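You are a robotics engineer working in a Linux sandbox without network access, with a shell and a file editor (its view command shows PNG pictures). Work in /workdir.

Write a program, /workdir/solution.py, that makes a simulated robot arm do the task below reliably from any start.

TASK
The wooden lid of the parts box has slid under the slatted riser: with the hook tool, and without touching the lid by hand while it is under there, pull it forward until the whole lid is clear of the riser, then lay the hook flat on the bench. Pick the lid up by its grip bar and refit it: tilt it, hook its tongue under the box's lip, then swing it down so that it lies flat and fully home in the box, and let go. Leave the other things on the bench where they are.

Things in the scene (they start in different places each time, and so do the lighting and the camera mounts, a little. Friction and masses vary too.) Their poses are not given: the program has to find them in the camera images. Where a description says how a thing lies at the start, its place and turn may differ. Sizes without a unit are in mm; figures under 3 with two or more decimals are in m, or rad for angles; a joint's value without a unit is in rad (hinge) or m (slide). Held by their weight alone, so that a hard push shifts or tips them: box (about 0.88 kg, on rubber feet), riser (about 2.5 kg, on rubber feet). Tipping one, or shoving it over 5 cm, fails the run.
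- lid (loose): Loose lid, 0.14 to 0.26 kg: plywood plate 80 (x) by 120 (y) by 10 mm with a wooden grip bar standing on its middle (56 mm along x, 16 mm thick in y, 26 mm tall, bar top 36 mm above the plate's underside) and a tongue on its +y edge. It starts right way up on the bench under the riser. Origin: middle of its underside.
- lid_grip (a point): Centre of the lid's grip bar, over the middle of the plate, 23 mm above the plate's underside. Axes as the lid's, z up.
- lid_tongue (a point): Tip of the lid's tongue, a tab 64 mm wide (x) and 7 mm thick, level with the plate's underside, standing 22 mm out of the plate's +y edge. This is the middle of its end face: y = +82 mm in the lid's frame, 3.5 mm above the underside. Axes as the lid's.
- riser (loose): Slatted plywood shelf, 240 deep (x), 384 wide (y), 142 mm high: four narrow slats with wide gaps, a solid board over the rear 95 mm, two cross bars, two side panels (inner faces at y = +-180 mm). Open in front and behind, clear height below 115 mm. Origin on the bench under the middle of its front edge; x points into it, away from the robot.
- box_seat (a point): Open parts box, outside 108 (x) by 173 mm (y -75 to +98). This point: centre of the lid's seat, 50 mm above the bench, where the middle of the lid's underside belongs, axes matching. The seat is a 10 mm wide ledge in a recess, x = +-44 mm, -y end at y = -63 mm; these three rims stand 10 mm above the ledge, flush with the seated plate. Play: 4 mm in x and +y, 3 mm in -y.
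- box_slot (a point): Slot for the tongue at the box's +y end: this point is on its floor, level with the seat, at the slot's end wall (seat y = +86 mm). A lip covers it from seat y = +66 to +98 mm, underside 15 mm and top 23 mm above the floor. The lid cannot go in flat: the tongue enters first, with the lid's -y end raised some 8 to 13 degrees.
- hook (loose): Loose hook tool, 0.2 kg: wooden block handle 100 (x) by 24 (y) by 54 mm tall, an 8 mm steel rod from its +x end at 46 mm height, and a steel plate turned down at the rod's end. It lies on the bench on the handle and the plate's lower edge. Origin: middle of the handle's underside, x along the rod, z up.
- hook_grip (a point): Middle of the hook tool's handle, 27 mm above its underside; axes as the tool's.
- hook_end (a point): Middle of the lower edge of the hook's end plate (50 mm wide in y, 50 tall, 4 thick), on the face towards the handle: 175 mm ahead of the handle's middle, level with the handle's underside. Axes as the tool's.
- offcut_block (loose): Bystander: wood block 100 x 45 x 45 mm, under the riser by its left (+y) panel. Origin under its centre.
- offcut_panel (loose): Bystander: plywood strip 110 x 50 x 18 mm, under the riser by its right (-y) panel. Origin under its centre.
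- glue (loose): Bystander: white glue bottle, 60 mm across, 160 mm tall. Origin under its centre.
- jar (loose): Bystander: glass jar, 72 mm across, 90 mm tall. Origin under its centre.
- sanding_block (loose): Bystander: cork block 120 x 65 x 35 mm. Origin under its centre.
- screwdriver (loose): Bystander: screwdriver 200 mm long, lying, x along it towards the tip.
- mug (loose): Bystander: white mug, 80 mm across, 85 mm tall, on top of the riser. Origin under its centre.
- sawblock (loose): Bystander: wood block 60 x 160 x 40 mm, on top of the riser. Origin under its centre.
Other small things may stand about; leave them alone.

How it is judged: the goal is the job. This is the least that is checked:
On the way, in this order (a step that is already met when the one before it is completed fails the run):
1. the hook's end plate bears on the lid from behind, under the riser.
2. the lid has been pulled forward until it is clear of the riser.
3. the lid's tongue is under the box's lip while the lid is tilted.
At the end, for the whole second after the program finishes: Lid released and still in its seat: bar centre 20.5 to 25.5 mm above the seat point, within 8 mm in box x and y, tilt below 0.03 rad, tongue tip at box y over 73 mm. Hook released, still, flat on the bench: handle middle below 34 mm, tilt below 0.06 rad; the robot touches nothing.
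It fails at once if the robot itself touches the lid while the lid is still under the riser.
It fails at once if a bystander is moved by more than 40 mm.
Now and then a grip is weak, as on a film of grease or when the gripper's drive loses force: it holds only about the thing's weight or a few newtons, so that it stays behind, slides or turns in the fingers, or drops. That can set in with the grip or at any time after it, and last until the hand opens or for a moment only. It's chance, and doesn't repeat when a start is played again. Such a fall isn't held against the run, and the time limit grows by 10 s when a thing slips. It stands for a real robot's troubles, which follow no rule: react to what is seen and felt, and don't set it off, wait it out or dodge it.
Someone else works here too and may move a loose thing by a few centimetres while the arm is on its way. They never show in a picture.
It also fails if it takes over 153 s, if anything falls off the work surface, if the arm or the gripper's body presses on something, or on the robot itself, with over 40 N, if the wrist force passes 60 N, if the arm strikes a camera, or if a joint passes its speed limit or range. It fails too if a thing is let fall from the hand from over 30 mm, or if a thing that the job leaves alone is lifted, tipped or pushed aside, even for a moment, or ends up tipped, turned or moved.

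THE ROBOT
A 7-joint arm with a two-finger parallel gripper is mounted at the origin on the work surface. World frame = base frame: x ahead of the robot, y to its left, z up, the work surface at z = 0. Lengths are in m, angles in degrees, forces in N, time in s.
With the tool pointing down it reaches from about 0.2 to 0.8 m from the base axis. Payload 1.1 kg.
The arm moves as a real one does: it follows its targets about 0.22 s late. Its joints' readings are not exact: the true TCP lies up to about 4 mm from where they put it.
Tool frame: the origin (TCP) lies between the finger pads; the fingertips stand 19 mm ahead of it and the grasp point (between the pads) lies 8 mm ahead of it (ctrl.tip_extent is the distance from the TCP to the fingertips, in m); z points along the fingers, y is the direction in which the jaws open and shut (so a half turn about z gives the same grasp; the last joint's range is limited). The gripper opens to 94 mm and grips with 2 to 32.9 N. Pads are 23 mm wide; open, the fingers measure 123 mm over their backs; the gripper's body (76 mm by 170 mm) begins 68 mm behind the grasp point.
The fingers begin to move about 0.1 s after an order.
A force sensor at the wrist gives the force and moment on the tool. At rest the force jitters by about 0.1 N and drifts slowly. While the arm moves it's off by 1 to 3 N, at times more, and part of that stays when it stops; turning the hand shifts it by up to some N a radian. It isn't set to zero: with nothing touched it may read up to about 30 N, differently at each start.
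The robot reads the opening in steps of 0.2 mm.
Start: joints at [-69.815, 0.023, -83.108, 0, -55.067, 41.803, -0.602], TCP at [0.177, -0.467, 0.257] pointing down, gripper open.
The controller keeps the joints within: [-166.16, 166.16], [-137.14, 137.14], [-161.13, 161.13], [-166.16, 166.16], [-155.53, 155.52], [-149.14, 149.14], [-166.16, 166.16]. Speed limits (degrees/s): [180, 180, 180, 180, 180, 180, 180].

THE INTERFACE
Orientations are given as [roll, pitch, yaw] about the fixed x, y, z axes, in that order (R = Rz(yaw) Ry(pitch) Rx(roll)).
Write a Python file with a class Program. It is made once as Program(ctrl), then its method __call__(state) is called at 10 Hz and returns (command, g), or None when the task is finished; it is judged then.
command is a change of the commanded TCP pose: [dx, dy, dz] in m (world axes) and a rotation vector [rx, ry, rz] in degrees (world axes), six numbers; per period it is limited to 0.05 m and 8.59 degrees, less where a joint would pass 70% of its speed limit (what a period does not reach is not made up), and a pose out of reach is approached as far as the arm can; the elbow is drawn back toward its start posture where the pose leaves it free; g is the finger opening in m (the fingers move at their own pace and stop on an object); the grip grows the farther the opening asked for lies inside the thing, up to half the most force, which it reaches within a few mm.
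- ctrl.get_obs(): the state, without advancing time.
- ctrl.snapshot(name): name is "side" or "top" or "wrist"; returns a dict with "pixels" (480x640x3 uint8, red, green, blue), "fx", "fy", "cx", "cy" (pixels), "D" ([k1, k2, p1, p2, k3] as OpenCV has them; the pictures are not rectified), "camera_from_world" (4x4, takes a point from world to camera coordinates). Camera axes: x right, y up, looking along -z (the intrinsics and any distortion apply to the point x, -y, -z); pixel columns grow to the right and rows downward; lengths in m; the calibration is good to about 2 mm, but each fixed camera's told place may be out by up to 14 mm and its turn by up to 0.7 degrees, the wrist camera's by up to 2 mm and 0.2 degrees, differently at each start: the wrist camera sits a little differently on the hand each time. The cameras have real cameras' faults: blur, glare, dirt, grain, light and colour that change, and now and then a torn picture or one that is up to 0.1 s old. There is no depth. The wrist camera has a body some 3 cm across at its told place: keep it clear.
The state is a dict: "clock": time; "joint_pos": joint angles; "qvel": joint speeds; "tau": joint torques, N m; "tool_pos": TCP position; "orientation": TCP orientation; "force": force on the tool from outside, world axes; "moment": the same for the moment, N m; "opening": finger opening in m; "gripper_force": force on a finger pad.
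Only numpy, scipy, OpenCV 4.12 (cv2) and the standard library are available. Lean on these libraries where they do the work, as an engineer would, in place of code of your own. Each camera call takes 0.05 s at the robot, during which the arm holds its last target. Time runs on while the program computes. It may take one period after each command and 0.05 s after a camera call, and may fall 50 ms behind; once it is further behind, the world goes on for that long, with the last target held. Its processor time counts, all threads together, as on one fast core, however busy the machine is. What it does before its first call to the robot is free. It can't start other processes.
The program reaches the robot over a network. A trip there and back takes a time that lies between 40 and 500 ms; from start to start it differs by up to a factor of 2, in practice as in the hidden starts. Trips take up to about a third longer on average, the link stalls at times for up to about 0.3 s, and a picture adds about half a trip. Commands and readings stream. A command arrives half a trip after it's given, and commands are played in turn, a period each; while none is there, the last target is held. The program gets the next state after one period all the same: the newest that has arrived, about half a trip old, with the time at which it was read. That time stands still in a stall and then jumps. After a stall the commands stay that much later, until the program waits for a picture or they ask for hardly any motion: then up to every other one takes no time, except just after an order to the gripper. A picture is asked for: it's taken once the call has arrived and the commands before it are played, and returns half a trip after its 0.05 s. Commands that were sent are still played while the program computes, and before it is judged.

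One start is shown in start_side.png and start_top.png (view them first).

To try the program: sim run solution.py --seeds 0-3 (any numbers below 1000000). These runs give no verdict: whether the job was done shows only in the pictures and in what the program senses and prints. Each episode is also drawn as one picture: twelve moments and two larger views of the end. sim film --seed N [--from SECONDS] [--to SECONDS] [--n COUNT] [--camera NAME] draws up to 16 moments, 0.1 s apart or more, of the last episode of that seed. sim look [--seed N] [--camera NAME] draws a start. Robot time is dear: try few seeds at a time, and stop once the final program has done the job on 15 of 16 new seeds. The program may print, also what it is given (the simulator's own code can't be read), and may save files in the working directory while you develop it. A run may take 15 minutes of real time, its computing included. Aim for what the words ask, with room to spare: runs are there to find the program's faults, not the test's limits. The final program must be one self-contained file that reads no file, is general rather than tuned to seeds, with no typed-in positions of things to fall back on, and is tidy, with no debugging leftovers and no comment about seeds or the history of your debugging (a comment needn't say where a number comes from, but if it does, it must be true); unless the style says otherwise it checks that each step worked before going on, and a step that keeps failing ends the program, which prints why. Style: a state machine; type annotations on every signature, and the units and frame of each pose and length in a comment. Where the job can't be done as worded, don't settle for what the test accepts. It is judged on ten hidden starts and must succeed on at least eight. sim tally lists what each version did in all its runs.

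View /workdir/start_side.png

View /workdir/start_top.png

```bash
cd /workdir; ls -la; sim --help; sim run --help; sim film --help; sim look --help; nproc; python3 -V
```

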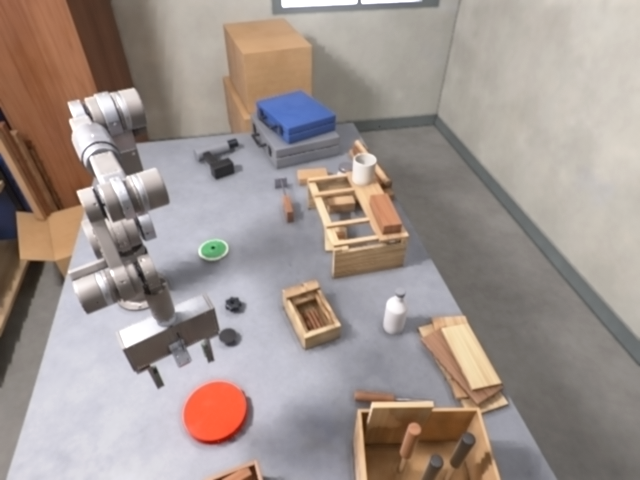

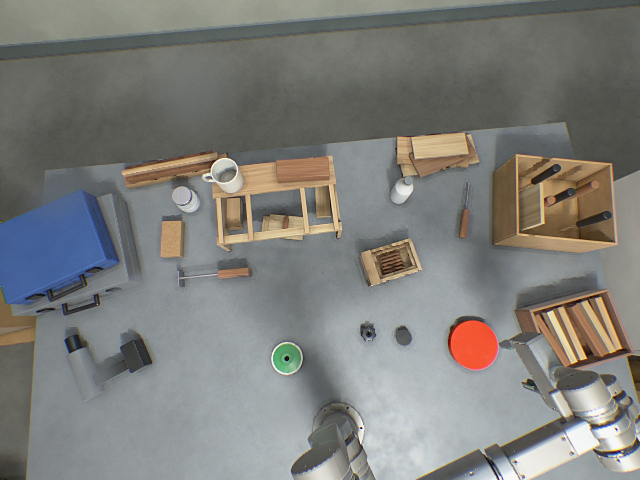

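```text
total 780
drwxr-xr-x  3 agent agent   4096 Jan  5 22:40 .
drwxr-xr-x 23 root  root    4096 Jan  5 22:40 ..
drwxr-xr-x  2 agent agent   4096 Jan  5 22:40 pics
-rw-r--r--  1 agent agent 342762 Jan  1  1970 start_side.png
-rw-r--r--  1 agent agent 439009 Jan  1  1970 start_top.png
usage: sim [-h] {run,look,film,tally} ...

positional arguments:
  {run,look,film,tally}

options:
  -h, --help            show this help message and exit
usage: sim run [-h] [--seeds SEEDS] [--film] program

positional arguments:
  program

options:
  -h, --help     show this help message and exit
  --seeds SEEDS
  --film
usage: sim film [-h] [--seed SEED] [--from START] [--to STOP] [--n N]
                [--camera CAMERA]

options:
  -h, --help       show this help message and exit
  --seed SEED
  --from START
  --to STOP
  --n N
  --camera CAMERA
usage: sim look [-h] [--seed SEED] [--camera CAMERA]

options:
  -h, --help       show this help message and exit
  --seed SEED
  --camera CAMERA
4
Python 3.13.15
```

```bash
cd /workdir; for s in 1 2 3 4 5 6; do sim look --seed $s --camera top; done; sim look --seed 1 --camera wrist; ls pics; sim tally; python3 -c "import scipy,cv2,numpy;print(scipy.__version__,cv2.__version__,numpy.__version__)"; python3 -c "import matplotlib"
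```

```text
picture: /workdir/pics/look_1.png
picture: /workdir/pics/look_2.png
picture: /workdir/pics/look_3.png
picture: /workdir/pics/look_4.png
picture: /workdir/pics/look_5.png
picture: /workdir/pics/look_6.png
picture: /workdir/pics/look_7.png
look_1.png
look_2.png
look_3.png
look_4.png
look_5.png
look_6.png
look_7.png
no runs yet
1.16.1 4.12.0 2.3.5
Traceback (most recent call last):
  File "<string>", line 1, in <module>
    import matplotlib
ModuleNotFoundError: No module named 'matplotlib'
```

```bash
cd /workdir; python3 -c "
import cv2,numpy as np
I=[cv2.imread(f'pics/look_{i}.png') for i in range(1,8)]
print([i.shape for i in I])
cv2.imwrite('m.png',np.vstack([np.hstack(I[0:2]),np.hstack(I[2:4]),np.hstack(I[4:6])]))"
```

View /workdir/m.png

View /workdir/pics/look_7.png

```text
[(480, 640, 3), (480, 640, 3), (480, 640, 3), (480, 640, 3), (480, 640, 3), (480, 640, 3), (480, 640, 3)]
```

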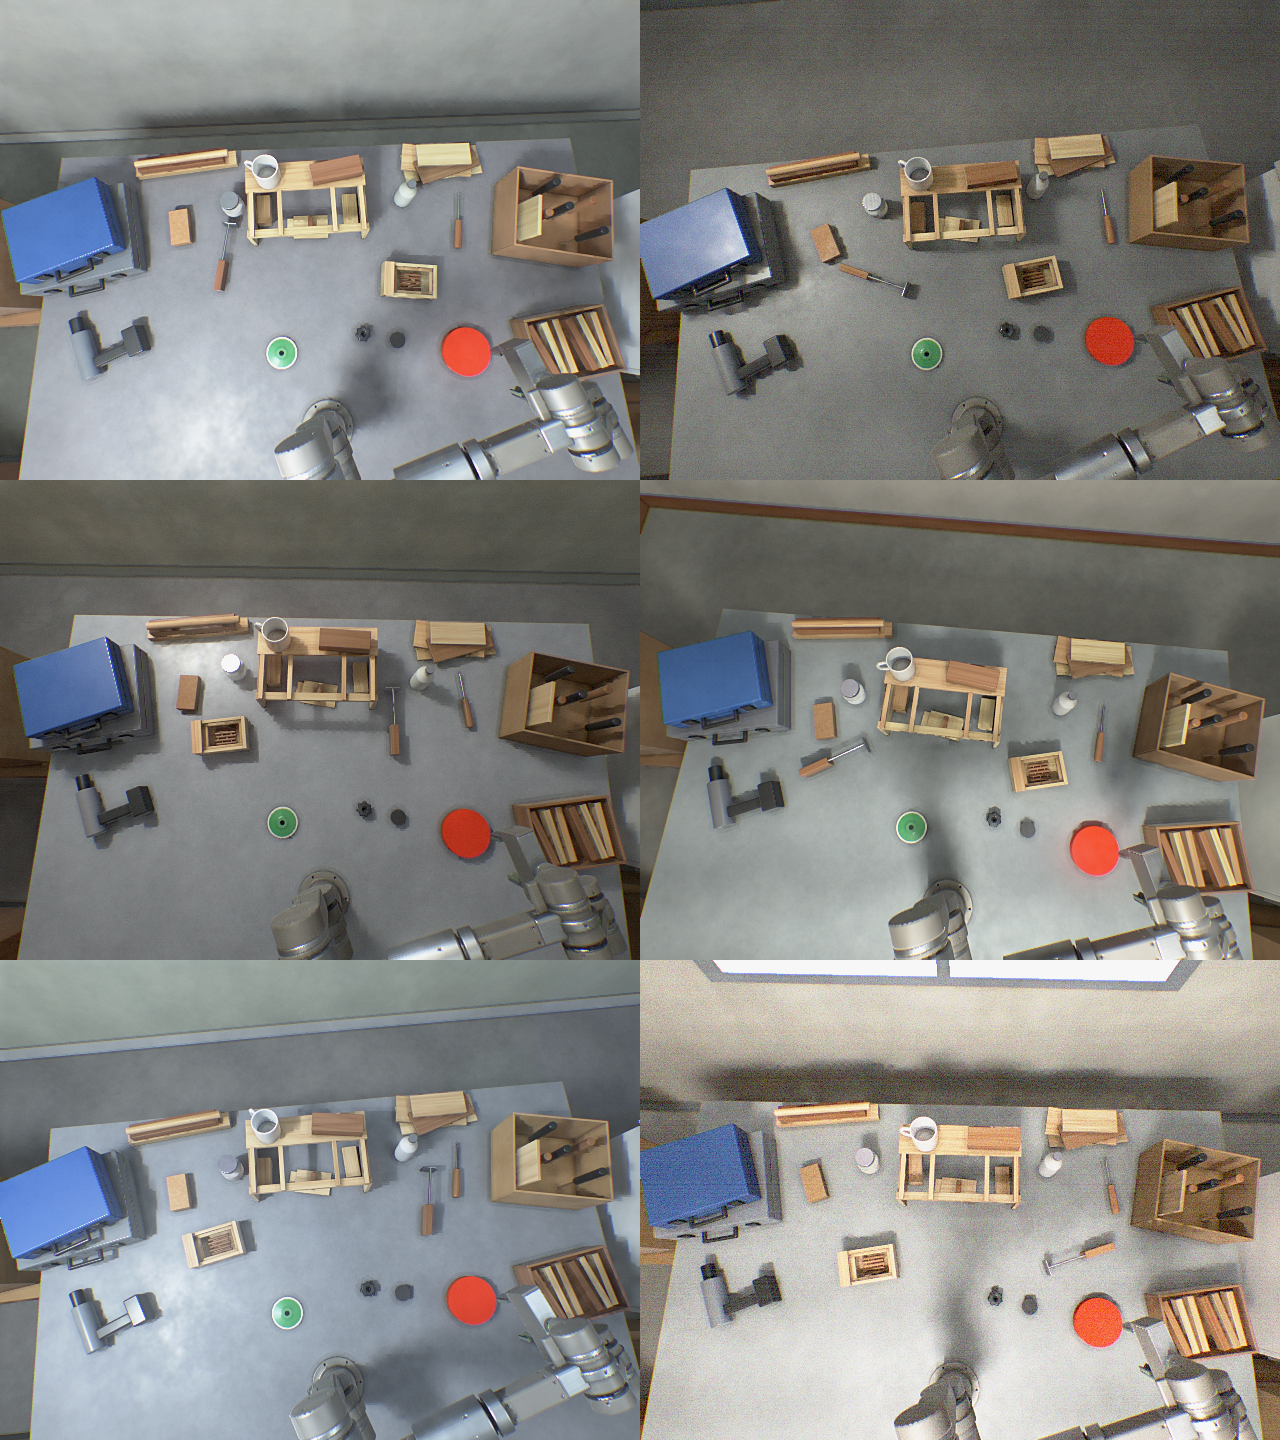

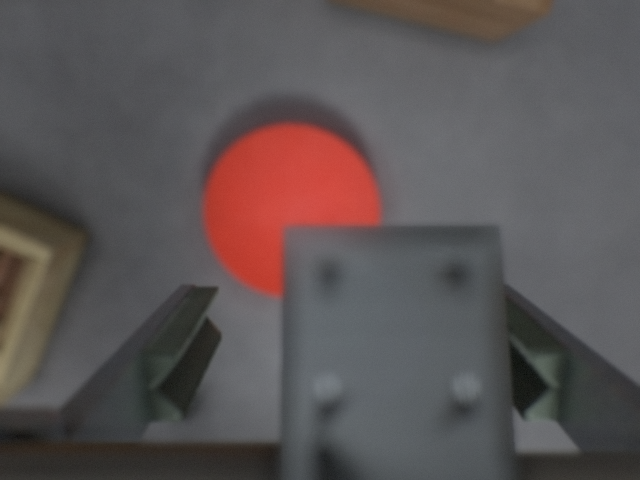

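```bash
cd /workdir; mkdir -p data; cat > probe0.py <<'E'
import numpy as np, pickle, os, glob
from scipy.spatial.transform import Rotation as R
np.set_printoptions(precision=4,suppress=True)
class Program:
    def __init__(s,ctrl): s.c=ctrl
    def __call__(s,st):
        d={}
        for n in ('top','side','wrist'):
            t=s.c.get_obs()['clock']
            d[n]=s.c.snapshot(n)
            print(n,t,{k:v for k,v in d[n].items() if k not in('pixels','camera_from_world')})
            print(np.linalg.inv(d[n]['camera_from_world']))
        d['st']=st
        print(st, s.c.tip_extent, [a for a in dir(s.c) if a[0]!='_'])
        T=np.eye(4);T[:3,:3]=R.from_euler('xyz',st['orientation'],degrees=True).as_matrix();T[:3,3]=st['tool_pos']
        print(np.linalg.inv(np.array(d['wrist']['camera_from_world'])@T))
        pickle.dump(d,open('data/p0_%d.pkl'%int(d['top']['pixels'].sum()%100000),'wb'))
        return None
E
sim run probe0.py --seeds 1-2; ls data
```

```text
seed 1: ran (3.92 s)
  peaks (forces smoothed over 0.04 s; joint_speed as a share of its limit): {'wrist_N': 0.02, 'joint_speed': 0.0}
  printed:
    top 0.0 {'fx': 366.35, 'fy': 366.46, 'cx': 321.98, 'cy': 233.03, 'D': array([-0.0326,  0.0369, -0.0002, -0.0002, -0.0128])}
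    [[-0.0389  0.9738 -0.2242  0.3233]
     [-0.9991 -0.0412 -0.0059  0.0035]
     [-0.015   0.2237  0.9745  1.2396]
     [ 0.      0.      0.      1.    ]]
    side 0.575 {'fx': 439.7733333333333, 'fy': 439.7733333333333, 'cx': 319.5, 'cy': 239.5, 'D': array([-0.05,  0.06,  0.  ,  0.  ,  0.  ])}
    [[ 0.9674  0.1856 -0.1721  0.3562]
     [-0.252   0.6434 -0.7228 -1.0025]
     [-0.0235  0.7427  0.6693  1.0233]
     [ 0.      0.      0.      1.    ]]
    wrist 1.5417 {'fx': 432.4, 'fy': 432.2, 'cx': 320.5, 'cy': 239.9, 'D': array([-0.028 ,  0.0185,  0.    ,  0.    ,  0.    ])}
    [[-0.9346  0.3448  0.087   0.2099]
     [-0.3556 -0.9063 -0.2284 -0.5251]
     [ 0.0001 -0.2444  0.9697  0.3902]
     [ 0.      0.      0.      1.    ]]
    {'clock': 0.0, 'joint_pos': array([-69.8149,   0.0565, -83.1667,   0.0051, -55.0797,  41.8032,
            -0.6017]), 'qvel': array([-0.118 , -0.0106,  0.1595,  0.1103,  0.028 ,  0.1044,  0.054 ]), 'tau': array([ -0.0207, -15.8025,  15.8244,  -0.415 ,   1.3727,   0.0092,
             0.0226]), 'tool_pos': array([ 0.1773, -0.467 ,  0.2567]), 'orientation': array([179.9938,  -0.106 , 110.7875]), 'force': array([ 0.696 , -4.4324, -2.0111]), 'moment': array([-0.0537, -0.0113, -0.0042]), 'gripper_force': 0.0, 'opening': 0.094068} 0.019 ['PlanningError', 'get_obs', 'snapshot', 'tip_extent']
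    [[-0.0008 -0.9701 -0.2426 -0.0655]
     [-1.      0.0007  0.0004  0.0099]
     [-0.0002  0.2426 -0.9701 -0.1336]
     [ 0.      0.      0.      1.    ]]
seed 2: ran (2.88 s)
  peaks (forces smoothed over 0.04 s; joint_speed as a share of its limit): {'wrist_N': 0.02, 'joint_speed': 0.0}
  printed:
    top 0.0 {'fx': 366.35, 'fy': 366.46, 'cx': 321.98, 'cy': 233.03, 'D': array([-0.0326,  0.0369, -0.0002, -0.0002, -0.0128])}
    [[-0.1006  0.9696 -0.2229  0.3418]
     [-0.9949 -0.098   0.0228  0.0167]
     [ 0.0003  0.224   0.9746  1.2539]
     [ 0.      0.      0.      1.    ]]
    side 0.3667 {'fx': 439.7733333333333, 'fy': 439.7733333333333, 'cx': 319.5, 'cy': 239.5, 'D': array([-0.05,  0.06,  0.  ,  0.  ,  0.  ])}
    [[ 0.9702  0.1537 -0.1872  0.3547]
     [-0.2418  0.6602 -0.7111 -0.9937]
     [ 0.0142  0.7352  0.6777  1.0465]
     [ 0.      0.      0.      1.    ]]
    wrist 0.8917 {'fx': 432.4, 'fy': 432.2, 'cx': 320.5, 'cy': 239.9, 'D': array([-0.028 ,  0.0185,  0.    ,  0.    ,  0.    ])}
    [[-0.9346  0.3448  0.087   0.2099]
     [-0.3556 -0.9063 -0.2284 -0.5251]
     [ 0.0001 -0.2444  0.9697  0.3902]
     [ 0.      0.      0.      1.    ]]
    {'clock': 0.0, 'joint_pos': array([-69.8146,   0.0565, -83.1665,   0.0053, -55.0799,  41.8034,
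            -0.6016]), 'qvel': array([ 0.0754,  0.0416,  0.0966, -0.0984,  0.0118,  0.0376,  0.0136]), 'tau': array([ -0.0245, -15.8254,  15.7871,  -0.445 ,   1.3573,   0.0013,
            -0.004 ]), 'tool_pos': array([ 0.1773, -0.467 ,  0.2567]), 'orientation': array([179.9936,  -0.1062, 110.7876]), 'force': array([-0.1807, -1.6944, -6.6919]), 'moment': array([-0.0129,  0.1003, -0.0259]), 'gripper_force': 0.0, 'opening': 0.094068} 0.019 ['PlanningError', 'get_obs', 'snapshot', 'tip_extent']
    [[-0.0008 -0.9701 -0.2426 -0.0655]
     [-1.      0.0007  0.0004  0.0099]
     [-0.0002  0.2426 -0.9701 -0.1336]
     [ 0.      0.      0.      1.    ]]
2 run
p0_42912.pkl
p0_72145.pkl
```

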